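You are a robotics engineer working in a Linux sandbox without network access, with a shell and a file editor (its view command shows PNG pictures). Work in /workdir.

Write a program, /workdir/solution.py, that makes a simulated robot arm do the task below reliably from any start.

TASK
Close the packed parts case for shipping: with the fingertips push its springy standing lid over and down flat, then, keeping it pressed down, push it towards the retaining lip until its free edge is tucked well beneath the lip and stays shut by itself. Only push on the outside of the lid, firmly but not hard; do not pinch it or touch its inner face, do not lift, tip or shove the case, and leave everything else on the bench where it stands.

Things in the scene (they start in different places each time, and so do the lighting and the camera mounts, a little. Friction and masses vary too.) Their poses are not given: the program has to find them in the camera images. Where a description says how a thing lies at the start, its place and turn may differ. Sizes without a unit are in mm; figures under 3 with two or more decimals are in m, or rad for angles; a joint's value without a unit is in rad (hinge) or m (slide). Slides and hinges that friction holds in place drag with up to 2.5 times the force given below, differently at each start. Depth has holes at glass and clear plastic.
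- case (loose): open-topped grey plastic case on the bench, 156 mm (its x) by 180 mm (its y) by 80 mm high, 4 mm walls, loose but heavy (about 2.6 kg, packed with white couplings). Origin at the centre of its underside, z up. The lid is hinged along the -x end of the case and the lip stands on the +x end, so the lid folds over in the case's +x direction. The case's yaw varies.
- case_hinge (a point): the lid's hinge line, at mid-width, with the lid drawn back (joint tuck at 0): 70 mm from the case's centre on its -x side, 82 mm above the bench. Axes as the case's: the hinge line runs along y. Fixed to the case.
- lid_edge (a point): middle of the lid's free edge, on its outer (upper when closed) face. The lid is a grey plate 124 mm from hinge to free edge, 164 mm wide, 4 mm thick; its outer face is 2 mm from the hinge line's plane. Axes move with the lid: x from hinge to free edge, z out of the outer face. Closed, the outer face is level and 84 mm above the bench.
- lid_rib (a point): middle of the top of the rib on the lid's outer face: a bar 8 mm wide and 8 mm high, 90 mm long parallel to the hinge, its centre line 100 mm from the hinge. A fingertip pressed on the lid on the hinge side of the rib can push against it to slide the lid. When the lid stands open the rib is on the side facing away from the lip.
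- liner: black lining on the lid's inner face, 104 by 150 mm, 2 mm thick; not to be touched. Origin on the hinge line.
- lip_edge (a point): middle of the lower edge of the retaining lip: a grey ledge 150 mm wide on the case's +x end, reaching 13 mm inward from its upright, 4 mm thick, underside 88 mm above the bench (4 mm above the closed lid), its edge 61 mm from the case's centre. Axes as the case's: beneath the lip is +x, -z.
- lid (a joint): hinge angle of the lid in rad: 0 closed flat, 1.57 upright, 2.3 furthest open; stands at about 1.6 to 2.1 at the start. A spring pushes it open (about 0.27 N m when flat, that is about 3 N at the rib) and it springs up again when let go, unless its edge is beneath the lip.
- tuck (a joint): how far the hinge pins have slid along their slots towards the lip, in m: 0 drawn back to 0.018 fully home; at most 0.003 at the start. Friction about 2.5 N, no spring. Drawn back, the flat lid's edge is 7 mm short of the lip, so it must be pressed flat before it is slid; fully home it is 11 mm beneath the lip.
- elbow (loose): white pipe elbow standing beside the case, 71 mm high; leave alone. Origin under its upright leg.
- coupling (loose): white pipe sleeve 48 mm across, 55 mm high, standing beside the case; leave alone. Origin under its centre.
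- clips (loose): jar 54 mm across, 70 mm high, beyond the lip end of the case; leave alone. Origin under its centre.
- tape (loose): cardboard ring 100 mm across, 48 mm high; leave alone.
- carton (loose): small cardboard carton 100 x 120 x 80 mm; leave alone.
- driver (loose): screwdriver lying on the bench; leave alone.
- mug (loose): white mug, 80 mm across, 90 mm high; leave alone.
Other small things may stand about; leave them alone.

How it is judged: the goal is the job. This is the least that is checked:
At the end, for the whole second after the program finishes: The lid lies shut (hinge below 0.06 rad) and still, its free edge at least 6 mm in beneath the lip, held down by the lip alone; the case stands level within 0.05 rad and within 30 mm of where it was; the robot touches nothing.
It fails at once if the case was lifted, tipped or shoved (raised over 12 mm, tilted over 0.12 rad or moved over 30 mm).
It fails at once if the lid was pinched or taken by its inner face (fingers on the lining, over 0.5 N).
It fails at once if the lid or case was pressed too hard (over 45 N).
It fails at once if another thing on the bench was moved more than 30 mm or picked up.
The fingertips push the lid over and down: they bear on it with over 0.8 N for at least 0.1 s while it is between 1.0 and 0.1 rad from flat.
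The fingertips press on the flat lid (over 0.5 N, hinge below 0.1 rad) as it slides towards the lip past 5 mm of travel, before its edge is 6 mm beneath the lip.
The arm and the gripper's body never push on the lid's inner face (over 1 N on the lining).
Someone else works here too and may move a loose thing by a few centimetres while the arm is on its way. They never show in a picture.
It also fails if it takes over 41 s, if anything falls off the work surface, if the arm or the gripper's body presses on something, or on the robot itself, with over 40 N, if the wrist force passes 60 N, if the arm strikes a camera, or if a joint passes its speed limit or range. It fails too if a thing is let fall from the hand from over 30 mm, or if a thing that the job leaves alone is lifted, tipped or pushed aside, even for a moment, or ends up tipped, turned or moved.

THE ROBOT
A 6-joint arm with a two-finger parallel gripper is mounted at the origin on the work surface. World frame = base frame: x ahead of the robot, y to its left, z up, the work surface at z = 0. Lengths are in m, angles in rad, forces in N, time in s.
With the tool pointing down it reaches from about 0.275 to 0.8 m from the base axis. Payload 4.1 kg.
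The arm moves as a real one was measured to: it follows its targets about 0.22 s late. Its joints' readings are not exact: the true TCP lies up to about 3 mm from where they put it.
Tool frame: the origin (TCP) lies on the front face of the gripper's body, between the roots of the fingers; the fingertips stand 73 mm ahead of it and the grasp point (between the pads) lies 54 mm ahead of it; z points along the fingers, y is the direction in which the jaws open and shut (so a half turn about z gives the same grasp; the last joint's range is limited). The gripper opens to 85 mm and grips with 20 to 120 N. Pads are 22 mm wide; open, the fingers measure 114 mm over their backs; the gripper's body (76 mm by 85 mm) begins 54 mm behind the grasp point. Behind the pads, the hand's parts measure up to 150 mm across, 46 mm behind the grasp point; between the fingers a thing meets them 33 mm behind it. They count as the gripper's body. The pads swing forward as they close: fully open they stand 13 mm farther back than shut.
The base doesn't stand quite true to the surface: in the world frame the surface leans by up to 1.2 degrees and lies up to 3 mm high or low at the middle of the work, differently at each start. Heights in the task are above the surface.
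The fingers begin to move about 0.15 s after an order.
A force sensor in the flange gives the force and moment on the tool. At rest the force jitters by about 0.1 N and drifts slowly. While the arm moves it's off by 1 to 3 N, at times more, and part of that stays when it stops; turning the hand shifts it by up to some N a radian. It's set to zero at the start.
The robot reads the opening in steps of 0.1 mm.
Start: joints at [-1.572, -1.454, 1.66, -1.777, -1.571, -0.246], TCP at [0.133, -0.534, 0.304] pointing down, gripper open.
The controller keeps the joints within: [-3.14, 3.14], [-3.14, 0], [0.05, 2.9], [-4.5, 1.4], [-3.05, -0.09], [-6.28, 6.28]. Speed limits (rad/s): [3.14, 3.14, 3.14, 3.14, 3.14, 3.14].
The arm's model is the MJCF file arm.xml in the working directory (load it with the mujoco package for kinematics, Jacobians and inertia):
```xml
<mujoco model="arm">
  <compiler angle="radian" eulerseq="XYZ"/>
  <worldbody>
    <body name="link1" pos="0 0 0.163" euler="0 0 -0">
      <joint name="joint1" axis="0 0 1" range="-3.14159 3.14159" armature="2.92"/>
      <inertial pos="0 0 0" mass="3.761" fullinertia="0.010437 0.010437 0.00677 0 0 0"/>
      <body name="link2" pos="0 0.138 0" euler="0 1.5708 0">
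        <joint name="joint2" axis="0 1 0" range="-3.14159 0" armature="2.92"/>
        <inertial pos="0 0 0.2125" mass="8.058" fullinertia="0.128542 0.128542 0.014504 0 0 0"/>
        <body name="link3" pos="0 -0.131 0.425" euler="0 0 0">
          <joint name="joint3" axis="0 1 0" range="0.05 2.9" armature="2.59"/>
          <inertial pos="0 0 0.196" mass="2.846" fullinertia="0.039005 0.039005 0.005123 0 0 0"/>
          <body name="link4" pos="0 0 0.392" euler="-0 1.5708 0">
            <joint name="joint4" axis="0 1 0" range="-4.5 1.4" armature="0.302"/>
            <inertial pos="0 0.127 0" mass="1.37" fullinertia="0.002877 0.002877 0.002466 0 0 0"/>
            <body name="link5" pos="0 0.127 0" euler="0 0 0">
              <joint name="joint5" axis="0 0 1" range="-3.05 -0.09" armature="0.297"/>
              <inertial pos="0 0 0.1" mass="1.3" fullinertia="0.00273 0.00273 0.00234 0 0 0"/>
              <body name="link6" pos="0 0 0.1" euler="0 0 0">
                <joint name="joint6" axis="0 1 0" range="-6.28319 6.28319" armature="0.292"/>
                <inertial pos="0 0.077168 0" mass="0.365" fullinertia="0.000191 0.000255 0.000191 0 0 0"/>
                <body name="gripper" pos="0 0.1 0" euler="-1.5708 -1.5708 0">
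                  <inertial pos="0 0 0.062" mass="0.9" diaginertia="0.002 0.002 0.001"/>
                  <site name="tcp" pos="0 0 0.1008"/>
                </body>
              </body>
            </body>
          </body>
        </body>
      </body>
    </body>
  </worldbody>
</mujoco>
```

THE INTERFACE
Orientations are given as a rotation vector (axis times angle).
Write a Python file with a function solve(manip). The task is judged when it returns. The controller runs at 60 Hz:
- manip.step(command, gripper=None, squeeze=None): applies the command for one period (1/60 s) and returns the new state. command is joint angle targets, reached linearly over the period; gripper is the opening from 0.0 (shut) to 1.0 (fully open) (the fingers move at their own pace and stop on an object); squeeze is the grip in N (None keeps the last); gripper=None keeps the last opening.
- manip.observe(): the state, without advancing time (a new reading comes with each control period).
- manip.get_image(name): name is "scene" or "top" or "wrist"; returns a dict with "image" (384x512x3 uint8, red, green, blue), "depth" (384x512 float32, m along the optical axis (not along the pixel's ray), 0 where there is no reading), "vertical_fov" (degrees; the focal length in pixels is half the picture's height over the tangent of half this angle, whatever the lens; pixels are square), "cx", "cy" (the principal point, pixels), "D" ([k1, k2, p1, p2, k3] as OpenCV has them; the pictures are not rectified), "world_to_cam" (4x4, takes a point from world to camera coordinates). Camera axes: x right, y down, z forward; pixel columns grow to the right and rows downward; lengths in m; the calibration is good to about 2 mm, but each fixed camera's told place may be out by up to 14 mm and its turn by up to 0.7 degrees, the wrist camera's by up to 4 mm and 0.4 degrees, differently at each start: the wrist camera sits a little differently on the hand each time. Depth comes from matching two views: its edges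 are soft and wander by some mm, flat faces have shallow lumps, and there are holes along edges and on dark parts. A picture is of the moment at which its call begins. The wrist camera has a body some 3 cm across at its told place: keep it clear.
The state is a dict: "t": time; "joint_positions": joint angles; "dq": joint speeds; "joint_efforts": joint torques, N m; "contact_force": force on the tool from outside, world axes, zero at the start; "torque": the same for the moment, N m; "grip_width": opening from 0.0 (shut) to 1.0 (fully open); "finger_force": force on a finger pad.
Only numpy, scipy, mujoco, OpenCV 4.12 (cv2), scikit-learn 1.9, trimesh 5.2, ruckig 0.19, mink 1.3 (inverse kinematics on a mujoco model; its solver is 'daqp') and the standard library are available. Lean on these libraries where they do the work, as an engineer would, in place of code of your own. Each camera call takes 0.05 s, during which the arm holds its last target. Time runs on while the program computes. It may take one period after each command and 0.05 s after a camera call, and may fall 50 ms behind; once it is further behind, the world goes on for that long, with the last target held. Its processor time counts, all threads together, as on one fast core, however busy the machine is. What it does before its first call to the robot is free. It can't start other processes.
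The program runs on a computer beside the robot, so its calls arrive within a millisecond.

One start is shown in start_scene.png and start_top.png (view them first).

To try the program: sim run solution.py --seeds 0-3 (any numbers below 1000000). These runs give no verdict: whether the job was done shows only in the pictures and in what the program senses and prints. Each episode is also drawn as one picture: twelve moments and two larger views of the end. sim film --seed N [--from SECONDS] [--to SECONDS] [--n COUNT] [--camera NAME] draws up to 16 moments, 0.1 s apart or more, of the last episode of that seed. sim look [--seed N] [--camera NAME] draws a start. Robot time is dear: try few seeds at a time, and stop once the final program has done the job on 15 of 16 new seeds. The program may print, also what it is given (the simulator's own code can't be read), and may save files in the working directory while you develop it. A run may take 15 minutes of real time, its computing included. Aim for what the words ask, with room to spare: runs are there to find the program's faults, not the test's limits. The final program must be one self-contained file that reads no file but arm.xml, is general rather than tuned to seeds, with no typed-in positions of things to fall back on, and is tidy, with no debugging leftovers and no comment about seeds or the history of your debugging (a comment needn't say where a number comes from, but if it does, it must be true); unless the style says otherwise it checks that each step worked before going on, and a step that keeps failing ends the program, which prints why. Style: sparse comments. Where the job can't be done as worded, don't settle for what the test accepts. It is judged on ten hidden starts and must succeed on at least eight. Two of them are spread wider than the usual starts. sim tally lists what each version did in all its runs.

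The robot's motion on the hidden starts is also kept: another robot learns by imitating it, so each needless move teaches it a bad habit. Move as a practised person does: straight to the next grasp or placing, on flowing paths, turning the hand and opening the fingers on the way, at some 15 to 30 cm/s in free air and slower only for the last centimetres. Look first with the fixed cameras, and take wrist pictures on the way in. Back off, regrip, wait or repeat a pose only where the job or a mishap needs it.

View /workdir/start_scene.png

View /workdir/start_top.png

```bash
cd /workdir; ls -la; cat arm.xml; sim --help; nproc
```

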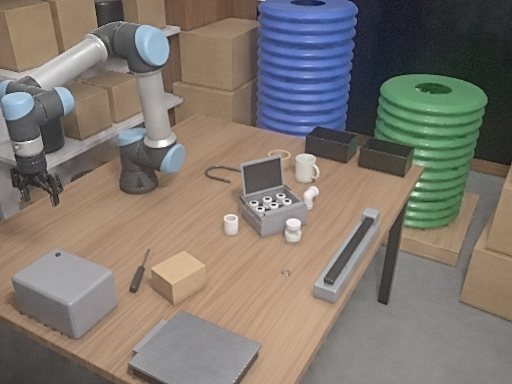

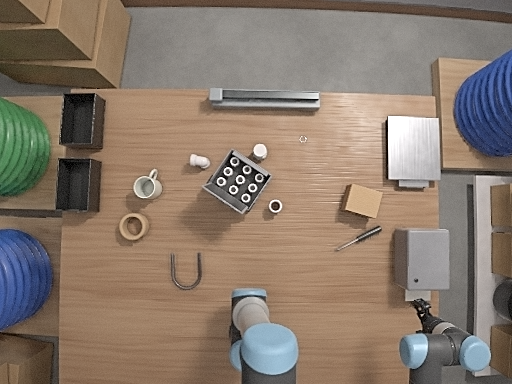

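```text
total 600
drwxr-xr-x  3 agent agent   4096 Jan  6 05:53 .
drwxr-xr-x 23 root  root    4096 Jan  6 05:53 ..
-rw-r--r--  1 agent agent   1908 Jan  1  1970 arm.xml
drwxr-xr-x  2 agent agent   4096 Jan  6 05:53 pics
-rw-r--r--  1 agent agent 290064 Jan  1  1970 start_scene.png
-rw-r--r--  1 agent agent 306718 Jan  1  1970 start_top.png
<mujoco model="arm">
  <compiler angle="radian" eulerseq="XYZ"/>
  <worldbody>
    <body name="link1" pos="0 0 0.163" euler="0 0 -0">
      <joint name="joint1" axis="0 0 1" range="-3.14159 3.14159" armature="2.92"/>
      <inertial pos="0 0 0" mass="3.761" fullinertia="0.010437 0.010437 0.00677 0 0 0"/>
      <body name="link2" pos="0 0.138 0" euler="0 1.5708 0">
        <joint name="joint2" axis="0 1 0" range="-3.14159 0" armature="2.92"/>
        <inertial pos="0 0 0.2125" mass="8.058" fullinertia="0.128542 0.128542 0.014504 0 0 0"/>
        <body name="link3" pos="0 -0.131 0.425" euler="0 0 0">
          <joint name="joint3" axis="0 1 0" range="0.05 2.9" armature="2.59"/>
          <inertial pos="0 0 0.196" mass="2.846" fullinertia="0.039005 0.039005 0.005123 0 0 0"/>
          <body name="link4" pos="0 0 0.392" euler="-0 1.5708 0">
            <joint name="joint4" axis="0 1 0" range="-4.5 1.4" armature="0.302"/>
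            <inertial pos="0 0.127 0" mass="1.37" fullinertia="0.002877 0.002877 0.002466 0 0 0"/>
            <body name="link5" pos="0 0.127 0" euler="0 0 0">
              <joint name="joint5" axis="0 0 1" range="-3.05 -0.09" armature="0.297"/>
              <inertial pos="0 0 0.1" mass="1.3" fullinertia="0.00273 0.00273 0.00234 0 0 0"/>
              <body name="link6" pos="0 0 0.1" euler="0 0 0">
                <joint name="joint6" axis="0 1 0" range="-6.28319 6.28319" armature="0.292"/>
                <inertial pos="0 0.077168 0" mass="0.365" fullinertia="0.000191 0.000255 0.000191 0 0 0"/>
                <body name="gripper" pos="0 0.1 0" euler="-1.5708 -1.5708 0">
                  <inertial pos="0 0 0.062" mass="0.9" diaginertia="0.002 0.002 0.001"/>
                  <site name="tcp" pos="0 0 0.1008"/>
                </body>
              </body>
            </body>
          </body>
        </body>
      </body>
    </body>
  </worldbody>
</mujoco>usage: sim [-h] {run,look,film,tally} ...

positional arguments:
  {run,look,film,tally}

options:
  -h, --help            show this help message and exit
4
```

```bash
cd /workdir; sim run --help; sim look --help; sim film --help; for s in 0 1 2 3 4 5; do sim look --seed $s --camera top; done; ls pics
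```

```text
usage: sim run [-h] [--seeds SEEDS] [--film] program

positional arguments:
  program

options:
  -h, --help     show this help message and exit
  --seeds SEEDS
  --film
usage: sim look [-h] [--seed SEED] [--camera CAMERA]

options:
  -h, --help       show this help message and exit
  --seed SEED
  --camera CAMERA
usage: sim film [-h] [--seed SEED] [--from START] [--to STOP] [--n N]
                [--camera CAMERA]

options:
  -h, --help       show this help message and exit
  --seed SEED
  --from START
  --to STOP
  --n N
  --camera CAMERA
picture: /workdir/pics/look_1.png
picture: /workdir/pics/look_2.png
picture: /workdir/pics/look_3.png
picture: /workdir/pics/look_4.png
picture: /workdir/pics/look_5.png
picture: /workdir/pics/look_6.png
look_1.png
look_2.png
look_3.png
look_4.png
look_5.png
look_6.png
```

```bash
cd /workdir; for s in 6 7 8 9 10 11; do sim look --seed $s --camera top; done; sim look --seed 0 --camera wrist; python -c "
import cv2,numpy as np
ims=[cv2.imread(f'pics/look_{i}.png') for i in range(1,13)]
print(ims[0].shape)
cv2.imwrite('m.png',np.vstack([np.hstack(ims[i:i+3]) for i in range(0,12,3)]))"
```

View /workdir/m.png

View /workdir/pics/look_13.png

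```text
picture: /workdir/pics/look_7.png
picture: /workdir/pics/look_8.png
picture: /workdir/pics/look_9.png
picture: /workdir/pics/look_10.png
picture: /workdir/pics/look_11.png
picture: /workdir/pics/look_12.png
picture: /workdir/pics/look_13.png
(384, 512, 3)
```

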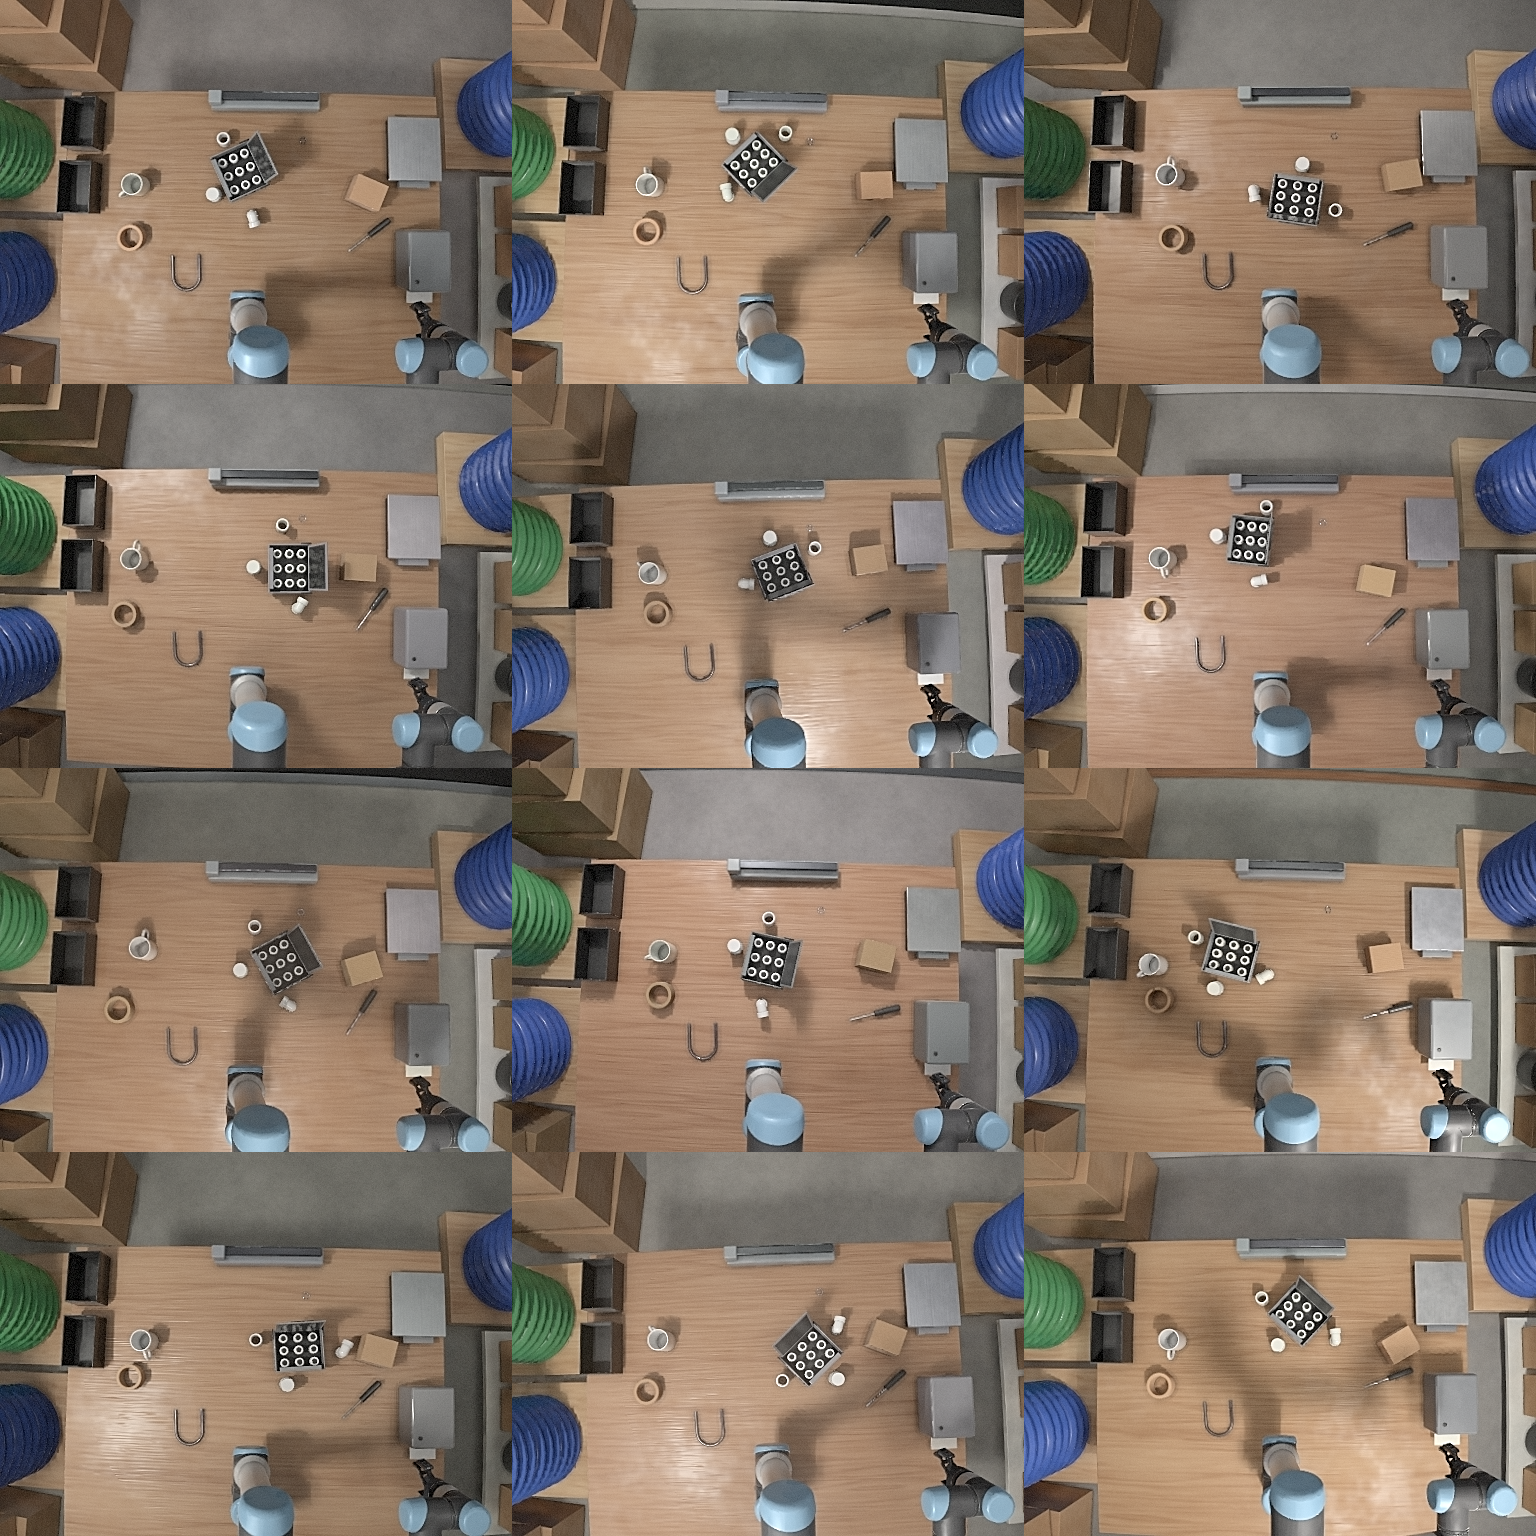

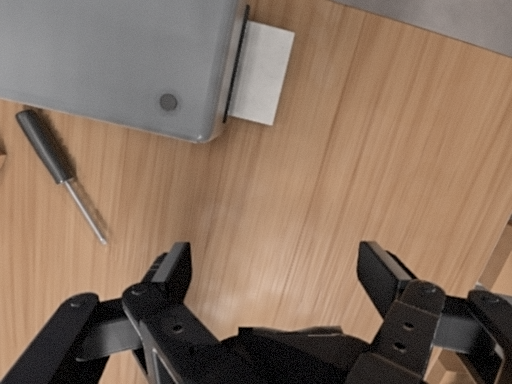

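```bash
cd /workdir; mkdir -p data; cat > cap.py <<'E'
import pickle,time,os,numpy as np
def solve(manip):
    s=manip.observe()
    d={n:manip.get_image(n) for n in ("scene","top","wrist")}
    d['top2']=manip.get_image('top')
    d['s']=s
    q=np.array(s['joint_positions'])
    for i in range(70):
        s=manip.step(q,gripper=0.0)
        if i%10==0: print(s['t'],s['grip_width'],s['contact_force'])
    d['wrist2']=manip.get_image('wrist')
    n=len(os.listdir('data'))
    pickle.dump(d,open(f'data/cap{n}.pkl','wb'))
    print(n,s)
E
sim run cap.py --seeds 0-3; ls data
```

```text
seed 0: ran (2.72 s)
  peaks (forces smoothed over 0.04 s; joint_speed as a share of its limit): {'wrist_N': 0.07, 'joint_speed': 0.0}
  printed:
    0.2167 0.9993793911007026 [-0.06457088  0.065036    0.00269393]
    0.3833 0.9598126463700234 [ 0.05624241 -0.23443509 -0.19570191]
    0.55 0.6917798594847776 [-0.10842367 -0.42111486 -0.15561928]
    0.7167 0.39183840749414517 [-0.00905073 -0.03571936  0.0148252 ]
    0.8833 0.08423887587822014 [-0.09112246 -0.07125023 -0.01884122]
    1.05 0.0 [-0.13200699 -0.36197046 -0.17568402]
    1.2167 0.0 [ 0.00598156 -0.04853063 -0.1025474 ]
    2 {'t': 1.3667, 'joint_positions': array([-1.57212 , -1.453512,  1.66002 , -1.777296, -1.570788, -0.24612 ]), 'dq': array([ 5.76951182e-04,  3.02501991e-05,  5.11817576e-04, -2.43803751e-04,
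           -8.50957550e-04,  2.22008288e-04]), 'joint_efforts': array([-1.20851974e-01, -2.75411229e+01, -2.27214044e+01, -2.56860104e+00,
           -6.68397469e-03,  5.71824574e-03]), 'contact_force': array([-0.22234477,  0.29122351,  0.1449457 ]), 'torque': array([-0.00906957, -0.00101576,  0.00138571]), 'finger_force': 0.0, 'grip_width': 0.0}
seed 1: ran (2.72 s)
  peaks (forces smoothed over 0.04 s; joint_speed as a share of its limit): {'wrist_N': 0.07, 'joint_speed': 0.0}
  printed:
    0.2167 0.9993793911007026 [0.01232116 0.09215576 0.24716557]
    0.3833 0.9598126463700234 [ 0.03381694  0.13603391 -0.3629893 ]
    0.55 0.6917798594847776 [-0.16412818  0.07552742  0.40629516]
    0.7167 0.39183840749414517 [-0.18000466  0.04727333  0.11163458]
    0.8833 0.08423887587822014 [-0.15920105  0.24202529 -0.22831981]
    1.05 0.0 [-0.03242065 -0.0385619  -0.07542896]
    1.2167 0.0 [-0.18194734 -0.02949742  0.08777039]
    3 {'t': 1.3667, 'joint_positions': array([-1.572096, -1.453512,  1.66002 , -1.777308, -1.570788, -0.246096]), 'dq': array([ 5.94665942e-04, -1.31017780e-04, -1.37815547e-03,  7.79992725e-04,
           -9.97757170e-04,  1.21989388e-05]), 'joint_efforts': array([ 5.10745043e-01, -2.79949338e+01, -2.26495187e+01, -2.48133644e+00,
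            6.08083320e-02, -1.58439308e-02]), 'contact_force': array([-0.40625921, -0.02936205,  0.17561441]), 'torque': array([ 0.01057964, -0.00052155, -0.00610788]), 'finger_force': 0.0, 'grip_width': 0.0}
seed 2: ran (2.72 s)
  peaks (forces smoothed over 0.04 s; joint_speed as a share of its limit): {'wrist_N': 0.08, 'joint_speed': 0.0}
  printed:
    0.2167 0.9993793911007026 [-0.03744364  0.12247748  0.08734852]
    0.3833 0.9598126463700234 [-0.28582311 -0.21011809  0.15876137]
    0.55 0.6917798594847776 [ 0.05408115 -0.1532419   0.30193726]
    0.7167 0.39183840749414517 [-0.13014403  0.03542124 -0.44558828]
    0.8833 0.08423887587822014 [ 0.24475395 -0.08684479  0.04796967]
    1.05 0.0 [ 0.36623018 -0.0688036  -0.01553305]
    1.2167 0.0 [0.01982084 0.00086873 0.07143203]
    1 {'t': 1.3667, 'joint_positions': array([-1.572072, -1.453488,  1.659996, -1.777296, -1.570812, -0.246096]), 'dq': array([-2.06093746e-04, -4.74707079e-05,  7.43209360e-04, -2.41985646e-04,
            8.48738280e-04,  4.31885786e-04]), 'joint_efforts': array([-3.21714284e-01, -2.74951367e+01, -2.27375761e+01, -2.49192006e+00,
            3.79082753e-02, -1.94203881e-02]), 'contact_force': array([-0.14502483, -0.15296101,  0.22271844]), 'torque': array([0.00295861, 0.00372971, 0.00242959]), 'finger_force': 0.0, 'grip_width': 0.0}
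seed 3: ran (2.72 s)
  peaks (forces smoothed over 0.04 s; joint_speed as a share of its limit): {'wrist_N': 0.08, 'joint_speed': 0.0}
  printed:
    0.2167 0.9993793911007026 [0.11045021 0.15609561 0.0950425 ]
    0.3833 0.9598126463700234 [-0.21778204  0.29578361  0.10369029]
    0.55 0.6917798594847776 [0.46501036 0.08284443 0.1027232 ]
    0.7167 0.39183840749414517 [-0.16417827  0.01972529 -0.2838448 ]
    0.8833 0.08423887587822014 [-0.29659351 -0.03530905 -0.25428396]
    1.05 0.0 [-0.04831747  0.25834247 -0.12330428]
    1.2167 0.0 [-0.28423987 -0.09060864 -0.03993701]
    0 {'t': 1.3667, 'joint_positions': array([-1.572108, -1.4535  ,  1.660008, -1.777296, -1.570776, -0.246096]), 'dq': array([-2.44361214e-04,  1.13018790e-04,  8.17496800e-04, -6.95856066e-04,
            1.37381607e-03,  5.61240747e-05]), 'joint_efforts': array([-6.31323284e-01, -2.77553622e+01, -2.26605148e+01, -2.45516594e+00,
           -2.55898159e-02, -1.33560629e-02]), 'contact_force': array([-0.228521  , -0.20214097,  0.17717952]), 'torque': array([ 0.00365656, -0.00039539,  0.01047088]), 'finger_force': 0.0, 'grip_width': 0.0}
seed 0 drawn, picture: /workdir/pics/film_4_0.png
seed 1 drawn, picture: /workdir/pics/film_4_1.png
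seed 2 drawn, picture: /workdir/pics/film_4_2.png
seed 3 drawn, picture: /workdir/pics/film_4_3.png
4 run
cap0.pkl
cap1.pkl
cap2.pkl
cap3.pkl
```

```bash
cd /workdir; cat > v.py <<'E'
import pickle,cv2,numpy as np,mujoco
np.set_printoptions(precision=4,suppress=True)
def cloud(f):
    d=f['depth'];h,w=d.shape
    fl=h/2/np.tan(np.radians(f['vertical_fov'])/2)
    K=np.array([[fl,0,f['cx']],[0,fl,f['cy']],[0,0,1]])
    u,v=np.meshgrid(np.arange(w),np.arange(h))
    r=cv2.undistortPoints(np.stack([u,v],-1).reshape(-1,1,2).astype(np.float32),K,np.array(f['D'],float)).reshape(h,w,2)
    P=np.dstack([r*d[...,None],d]);T=np.linalg.inv(f['world_to_cam'])
    return P@T[:3,:3].T+T[:3,3]
if __name__=='__main__':
  m=mujoco.MjModel.from_xml_path('arm.xml');D=mujoco.MjData(m)
  rows=[]
  for i in range(4):
    d=pickle.load(open(f'data/cap{i}.pkl','rb'))
    D.qpos[:]=d['s']['joint_positions'];mujoco.mj_kinematics(m,D)
    T=np.eye(4);T[:3,:3]=D.site_xmat[0].reshape(3,3);T[:3,3]=D.site_xpos[0]
    if i==0:
        print(T)
        for n in('scene','top','wrist'):
            print(n,{k:v for k,v in d[n].items() if k not in('image','depth','world_to_cam')});print(np.linalg.inv(d[n]['world_to_cam']))
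    print(np.linalg.inv(T)@np.linalg.inv(d['wrist']['world_to_cam']))
    row=[]
    for n in('top','scene'):
        P=cloud(d[n]);z=P[...,2]
        im=cv2.applyColorMap(np.clip((z+.02)/.25*255,0,255).astype(np.uint8),cv2.COLORMAP_TURBO);im[d[n]['depth']==0]=0
        sl=(slice(100,260),slice(180,340)) if n=='top' else (slice(130,290),slice(190,350))
        row+= [cv2.resize(x[sl],None,fx=2.5,fy=2.5,interpolation=cv2.INTER_NEAREST) for x in (d[n]['image'][...,::-1],im)]
    rows.append(np.hstack(row))
  cv2.imwrite('m.png',np.vstack(rows))
  w=d['wrist2'];im=cv2.applyColorMap(np.clip(w['depth']/.5*255,0,255).astype(np.uint8),cv2.COLORMAP_TURBO)
  cv2.imwrite('m2.png',np.hstack([w['image'][...,::-1],im]))
E
python v.py
```

View /workdir/m.png

View /workdir/m2.png

View /workdir/pics/film_4_0.png

```text
[[ 0.2424 -0.9702  0.      0.1333]
 [-0.9702 -0.2424  0.     -0.5336]
 [ 0.     -0.     -1.      0.3039]
 [ 0.      0.      0.      1.    ]]
scene {'vertical_fov': 41.31789536331302, 'cx': 257.0450803469297, 'cy': 195.1068405072561, 'D': array([0.0163, 0.    , 0.    , 0.    , 0.    ])}
[[ 0.8737  0.2618 -0.4099  1.2481]
 [ 0.4861 -0.4398  0.7552 -1.3349]
 [ 0.0175 -0.8591 -0.5115  1.0183]
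 [ 0.      0.      0.      1.    ]]
top {'vertical_fov': 60.06323465015955, 'cx': 260.65526868625443, 'cy': 188.61074839564048, 'D': array([-0.0795,  0.    ,  0.    ,  0.    ,  0.    ])}
[[ 0.0153 -0.9986  0.0509  0.4665]
 [-0.9999 -0.015   0.0073 -0.0592]
 [-0.0066 -0.051  -0.9987  1.3066]
 [ 0.      0.      0.      1.    ]]
wrist {'vertical_fov': 68.99824079634834, 'cx': 255.27310114494128, 'cy': 191.37967764919847, 'D': array([-0.0426,  0.    ,  0.    ,  0.    ,  0.    ])}
[[-0.9705 -0.232  -0.0656  0.1581]
 [-0.2411  0.9334  0.2657 -0.5976]
 [-0.0004  0.2736 -0.9618  0.3739]
 [ 0.      0.      0.      1.    ]]
[[-0.0013 -0.9618 -0.2736  0.0682]
 [ 1.     -0.0011 -0.0008 -0.0085]
 [ 0.0004 -0.2736  0.9618 -0.0699]
 [ 0.      0.      0.      1.    ]]
[[-0.0013 -0.9618 -0.2736  0.0682]
 [ 1.     -0.0011 -0.0008 -0.0085]
 [ 0.0004 -0.2736  0.9618 -0.07  ]
 [ 0.      0.      0.      1.    ]]
[[-0.0013 -0.9618 -0.2736  0.0682]
 [ 1.     -0.0011 -0.0008 -0.0085]
 [ 0.0004 -0.2736  0.9618 -0.07  ]
 [ 0.      0.      0.      1.    ]]
[[-0.0013 -0.9618 -0.2736  0.0682]
 [ 1.     -0.0011 -0.0008 -0.0085]
 [ 0.0004 -0.2736  0.9618 -0.07  ]
 [ 0.      0.      0.      1.    ]]
```

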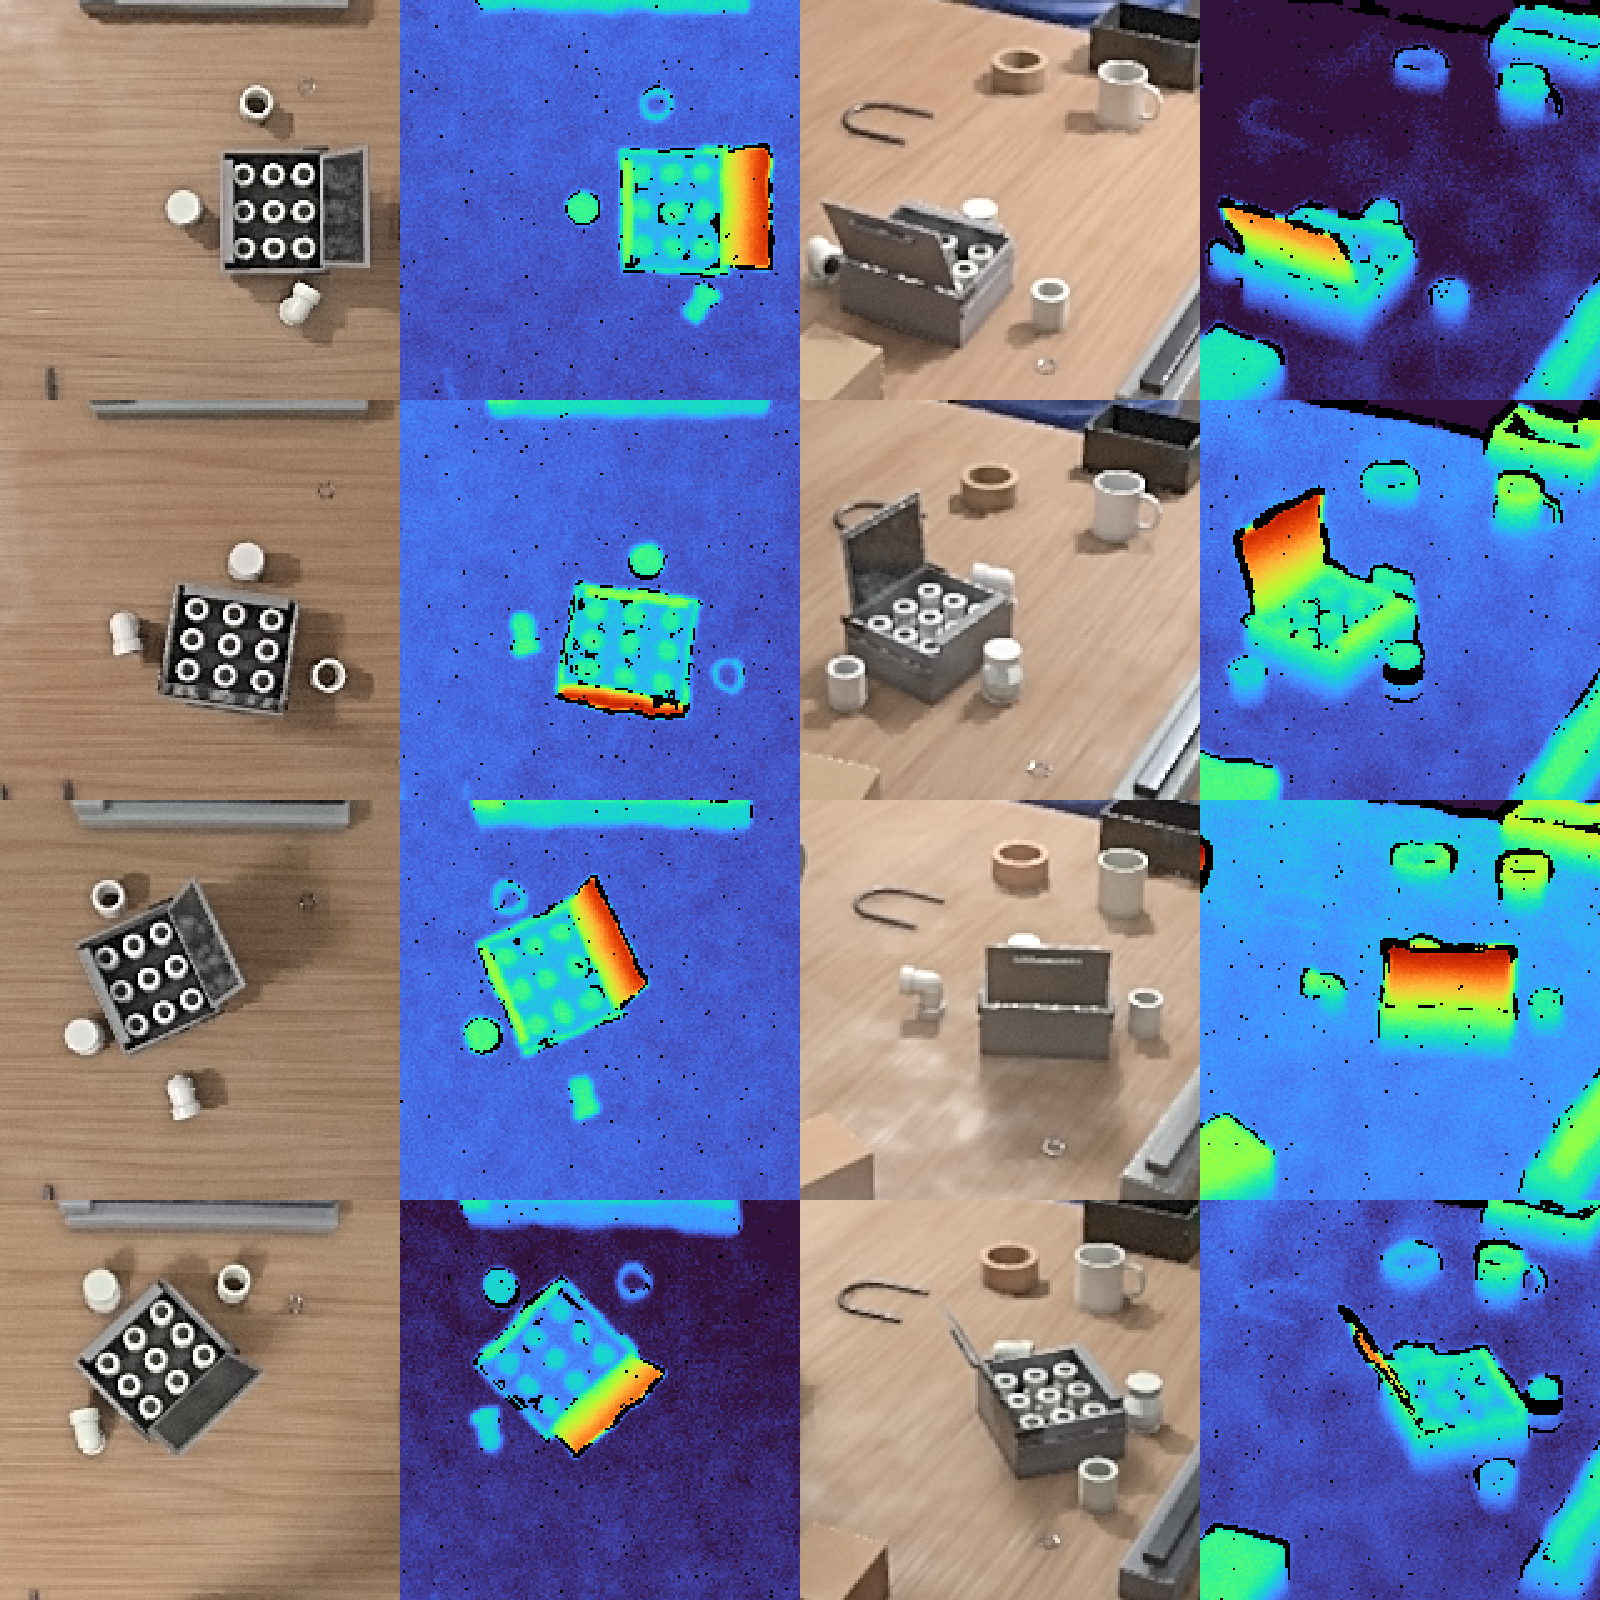

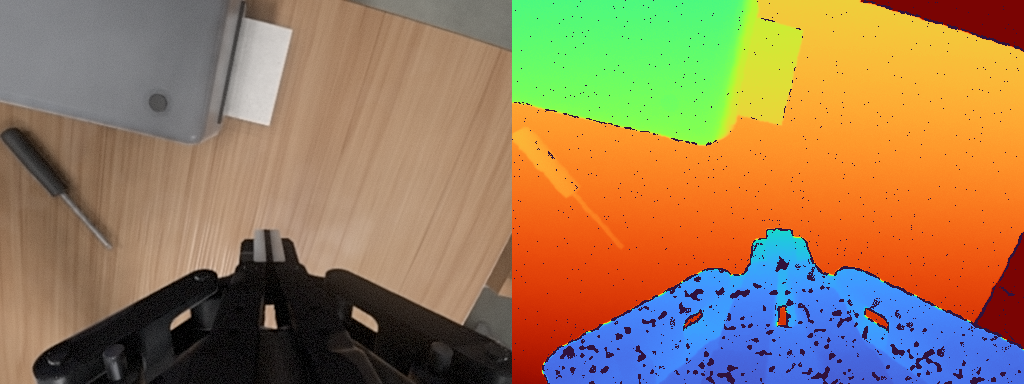

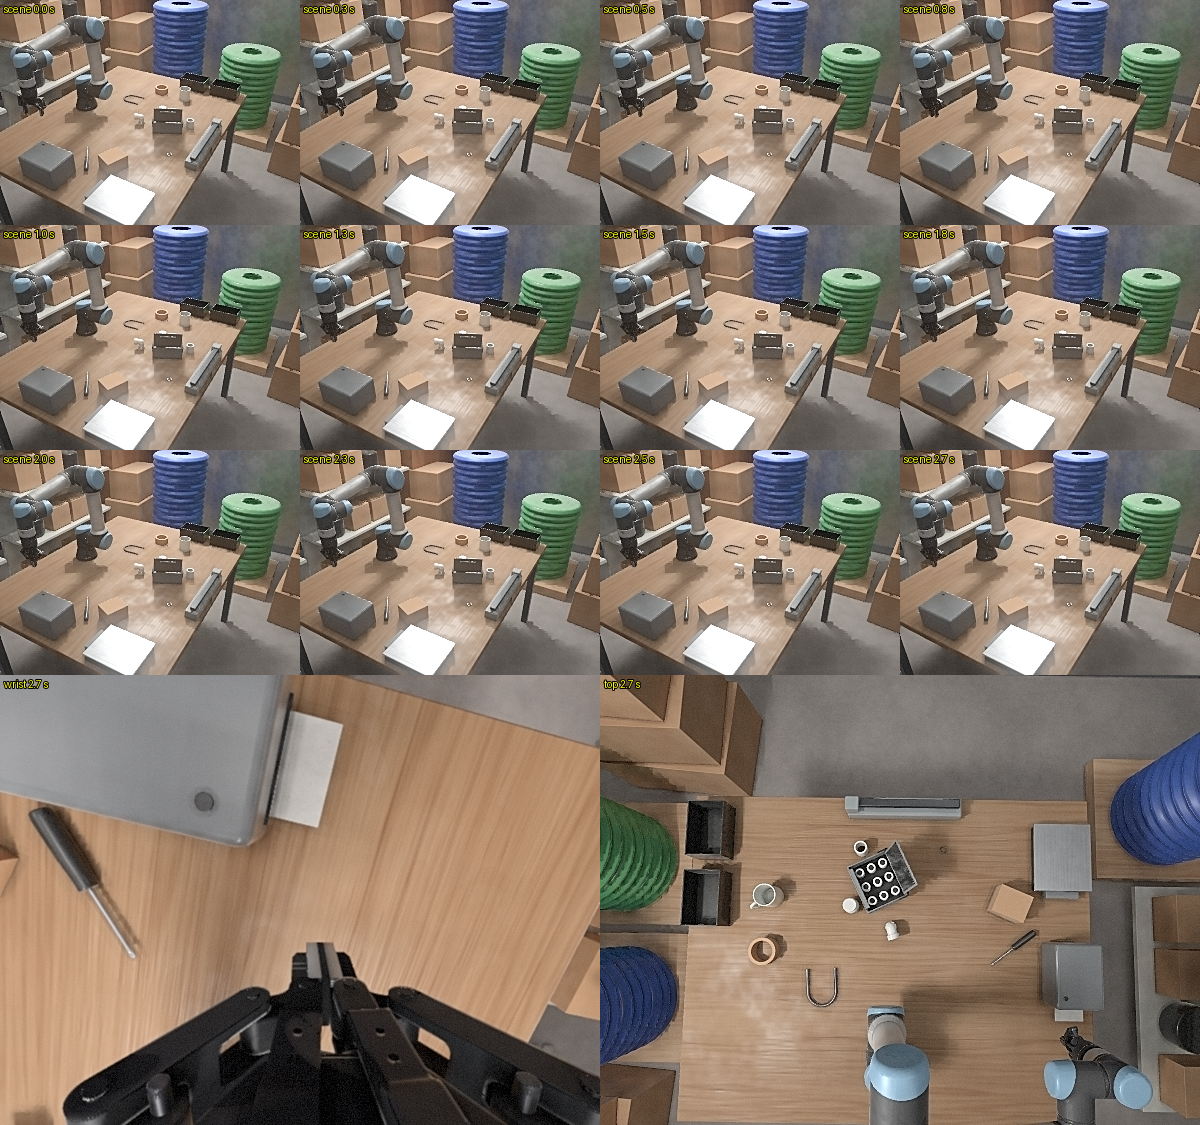

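```bash
cd /workdir; cat > v2.py <<'E'
from v import *
import matplotlib
E
python -c "import matplotlib" ; cat > v2.py <<'E'
from v import *
m=mujoco.MjModel.from_xml_path('arm.xml');D=mujoco.MjData(m)
for i in range(4):
    d=pickle.load(open(f'data/cap{i}.pkl','rb'))
    D.qpos[:]=d['s']['joint_positions'];mujoco.mj_kinematics(m,D)
    R=D.site_xmat[0].reshape(3,3);p=D.site_xpos[0]
    w=d['wrist2'];P=(cloud(w)-p)@R;P=P[(w['depth']>0)&(w['depth']<0.19)]
    print(i)
    for z in np.arange(0.076,0.0,-0.005):
        Q=P[(abs(P[:,2]-z)<0.0025)&(P[:,0]>0)]
        if len(Q)>3: print(f'  z{z:.3f} n{len(Q)} xmed {np.median(Q[:,0]):.4f} xmax {np.percentile(Q[:,0],95):.4f} y {np.percentile(Q[:,1],2):.4f} {np.percentile(Q[:,1],98):.4f}')
    for n in('top','scene','wrist'):
        P=cloud(d[n])[d[n]['depth']>0];k=(abs(P[:,2])<.05)&(P[:,0]>(.25 if n!='wrist' else 0))&(P[:,0]<.8)&(abs(P[:,1])<(.5 if n!='wrist' else .7));Q=P[k]
        A=np.c_[Q[:,:2]-[.5,0],np.ones(len(Q))];g=np.ones(len(Q),bool)
        for t in(.02,.01,.005,.005): c=np.linalg.lstsq(A[g],Q[g,2],rcond=None)[0];r=Q[:,2]-A@c;g=abs(r)<t
        print(n,c,r[g].std())
E
python v2.py
```

```text
0
  z0.076 n9 xmed 0.0049 xmax 0.0064 y -0.0089 0.0128
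  z0.071 n14 xmed 0.0048 xmax 0.0080 y -0.0088 0.0157
  z0.066 n47 xmed 0.0094 xmax 0.0099 y -0.0125 0.0123
  z0.061 n175 xmed 0.0092 xmax 0.0100 y -0.0116 0.0134
  z0.056 n230 xmed 0.0069 xmax 0.0100 y -0.0127 0.0137
  z0.051 n224 xmed 0.0090 xmax 0.0101 y -0.0121 0.0130
  z0.046 n286 xmed 0.0071 xmax 0.0101 y -0.0125 0.0130
  z0.041 n204 xmed 0.0093 xmax 0.0101 y -0.0128 0.0128
  z0.036 n252 xmed 0.0094 xmax 0.0102 y -0.0224 0.0304
  z0.031 n328 xmed 0.0079 xmax 0.0114 y -0.0319 0.0360
  z0.026 n664 xmed 0.0106 xmax 0.0125 y -0.0298 0.0297
  z0.021 n1111 xmed 0.0107 xmax 0.0123 y -0.0324 0.0322
  z0.016 n1827 xmed 0.0105 xmax 0.0116 y -0.0349 0.0355
  z0.011 n1183 xmed 0.0105 xmax 0.0122 y -0.0399 0.0414
  z0.006 n1504 xmed 0.0108 xmax 0.0160 y -0.0437 0.0446
  z0.001 n2665 xmed 0.0109 xmax 0.0163 y -0.0464 0.0476
top [ 0.0148 -0.0032  0.0055] 0.0024065838291364022
scene [ 0.0213 -0.001  -0.0173] 0.0025310198061943723
wrist [0.0249 0.0049 0.0007] 0.0008519204977143769
1
  z0.076 n7 xmed 0.0023 xmax 0.0037 y -0.0046 0.0083
  z0.071 n14 xmed 0.0009 xmax 0.0049 y -0.0103 0.0119
  z0.066 n85 xmed 0.0066 xmax 0.0073 y -0.0095 0.0116
  z0.061 n186 xmed 0.0064 xmax 0.0072 y -0.0098 0.0128
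  z0.056 n220 xmed 0.0060 xmax 0.0070 y -0.0111 0.0131
  z0.051 n241 xmed 0.0051 xmax 0.0072 y -0.0118 0.0132
  z0.046 n251 xmed 0.0063 xmax 0.0071 y -0.0112 0.0132
  z0.041 n178 xmed 0.0065 xmax 0.0071 y -0.0120 0.0126
  z0.036 n321 xmed 0.0062 xmax 0.0072 y -0.0149 0.0133
  z0.031 n289 xmed 0.0074 xmax 0.0090 y -0.0308 0.0340
  z0.026 n830 xmed 0.0077 xmax 0.0094 y -0.0300 0.0292
  z0.021 n1229 xmed 0.0078 xmax 0.0094 y -0.0334 0.0336
  z0.016 n1655 xmed 0.0075 xmax 0.0085 y -0.0367 0.0369
  z0.011 n1211 xmed 0.0076 xmax 0.0102 y -0.0417 0.0419
  z0.006 n1813 xmed 0.0078 xmax 0.0131 y -0.0452 0.0452
  z0.001 n2742 xmed 0.0078 xmax 0.0132 y -0.0484 0.0489
top [0.0049 0.0174 0.0082] 0.0023715464579477
scene [-0.0021  0.022   0.0094] 0.0025080161091692115
wrist [ 0.0028  0.0094 -0.0013] 0.0008517481314249465
2
  z0.071 n10 xmed 0.0037 xmax 0.0056 y -0.0045 0.0118
  z0.066 n62 xmed 0.0069 xmax 0.0076 y -0.0109 0.0126
  z0.061 n172 xmed 0.0070 xmax 0.0078 y -0.0107 0.0146
  z0.056 n234 xmed 0.0041 xmax 0.0076 y -0.0113 0.0142
  z0.051 n217 xmed 0.0063 xmax 0.0078 y -0.0115 0.0143
  z0.046 n275 xmed 0.0068 xmax 0.0078 y -0.0116 0.0137
  z0.041 n228 xmed 0.0073 xmax 0.0080 y -0.0110 0.0137
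  z0.036 n311 xmed 0.0070 xmax 0.0079 y -0.0154 0.0211
  z0.031 n265 xmed 0.0077 xmax 0.0095 y -0.0290 0.0341
  z0.026 n744 xmed 0.0083 xmax 0.0100 y -0.0282 0.0309
  z0.021 n1116 xmed 0.0086 xmax 0.0101 y -0.0305 0.0341
  z0.016 n1832 xmed 0.0083 xmax 0.0093 y -0.0341 0.0374
  z0.011 n1311 xmed 0.0083 xmax 0.0096 y -0.0388 0.0419
  z0.006 n1710 xmed 0.0085 xmax 0.0137 y -0.0432 0.0460
  z0.001 n2753 xmed 0.0086 xmax 0.0140 y -0.0454 0.0496
top [-0.0052  0.0122  0.0091] 0.0023702444924405502
scene [-0.0023  0.0193  0.0275] 0.0025071844519984543
wrist [0.0072 0.0099 0.0072] 0.0008347912827349161
3
  z0.076 n7 xmed 0.0036 xmax 0.0045 y -0.0037 0.0006
  z0.071 n13 xmed 0.0051 xmax 0.0064 y -0.0118 0.0092
  z0.066 n50 xmed 0.0073 xmax 0.0081 y -0.0147 0.0090
  z0.061 n162 xmed 0.0076 xmax 0.0084 y -0.0153 0.0100
  z0.056 n210 xmed 0.0074 xmax 0.0084 y -0.0156 0.0098
  z0.051 n251 xmed 0.0072 xmax 0.0084 y -0.0146 0.0101
  z0.046 n280 xmed 0.0074 xmax 0.0084 y -0.0150 0.0100
  z0.041 n228 xmed 0.0079 xmax 0.0086 y -0.0153 0.0098
  z0.036 n244 xmed 0.0079 xmax 0.0087 y -0.0170 0.0170
  z0.031 n269 xmed 0.0086 xmax 0.0104 y -0.0334 0.0275
  z0.026 n765 xmed 0.0088 xmax 0.0107 y -0.0324 0.0246
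  z0.021 n1184 xmed 0.0091 xmax 0.0105 y -0.0344 0.0301
  z0.016 n1840 xmed 0.0088 xmax 0.0098 y -0.0385 0.0334
  z0.011 n1195 xmed 0.0088 xmax 0.0102 y -0.0435 0.0390
  z0.006 n1612 xmed 0.0091 xmax 0.0143 y -0.0475 0.0421
  z0.001 n2698 xmed 0.0092 xmax 0.0146 y -0.0503 0.0453
top [-0.0192  0.0087 -0.0111] 0.0023867370894780798
scene [-0.0123  0.0017  0.0002] 0.002528357834975952
wrist [-0.0129 -0.003   0.0027] 0.0008214825243431156
Traceback (most recent call last):
  File "<string>", line 1, in <module>
    import matplotlib
ModuleNotFoundError: No module named 'matplotlib'
```

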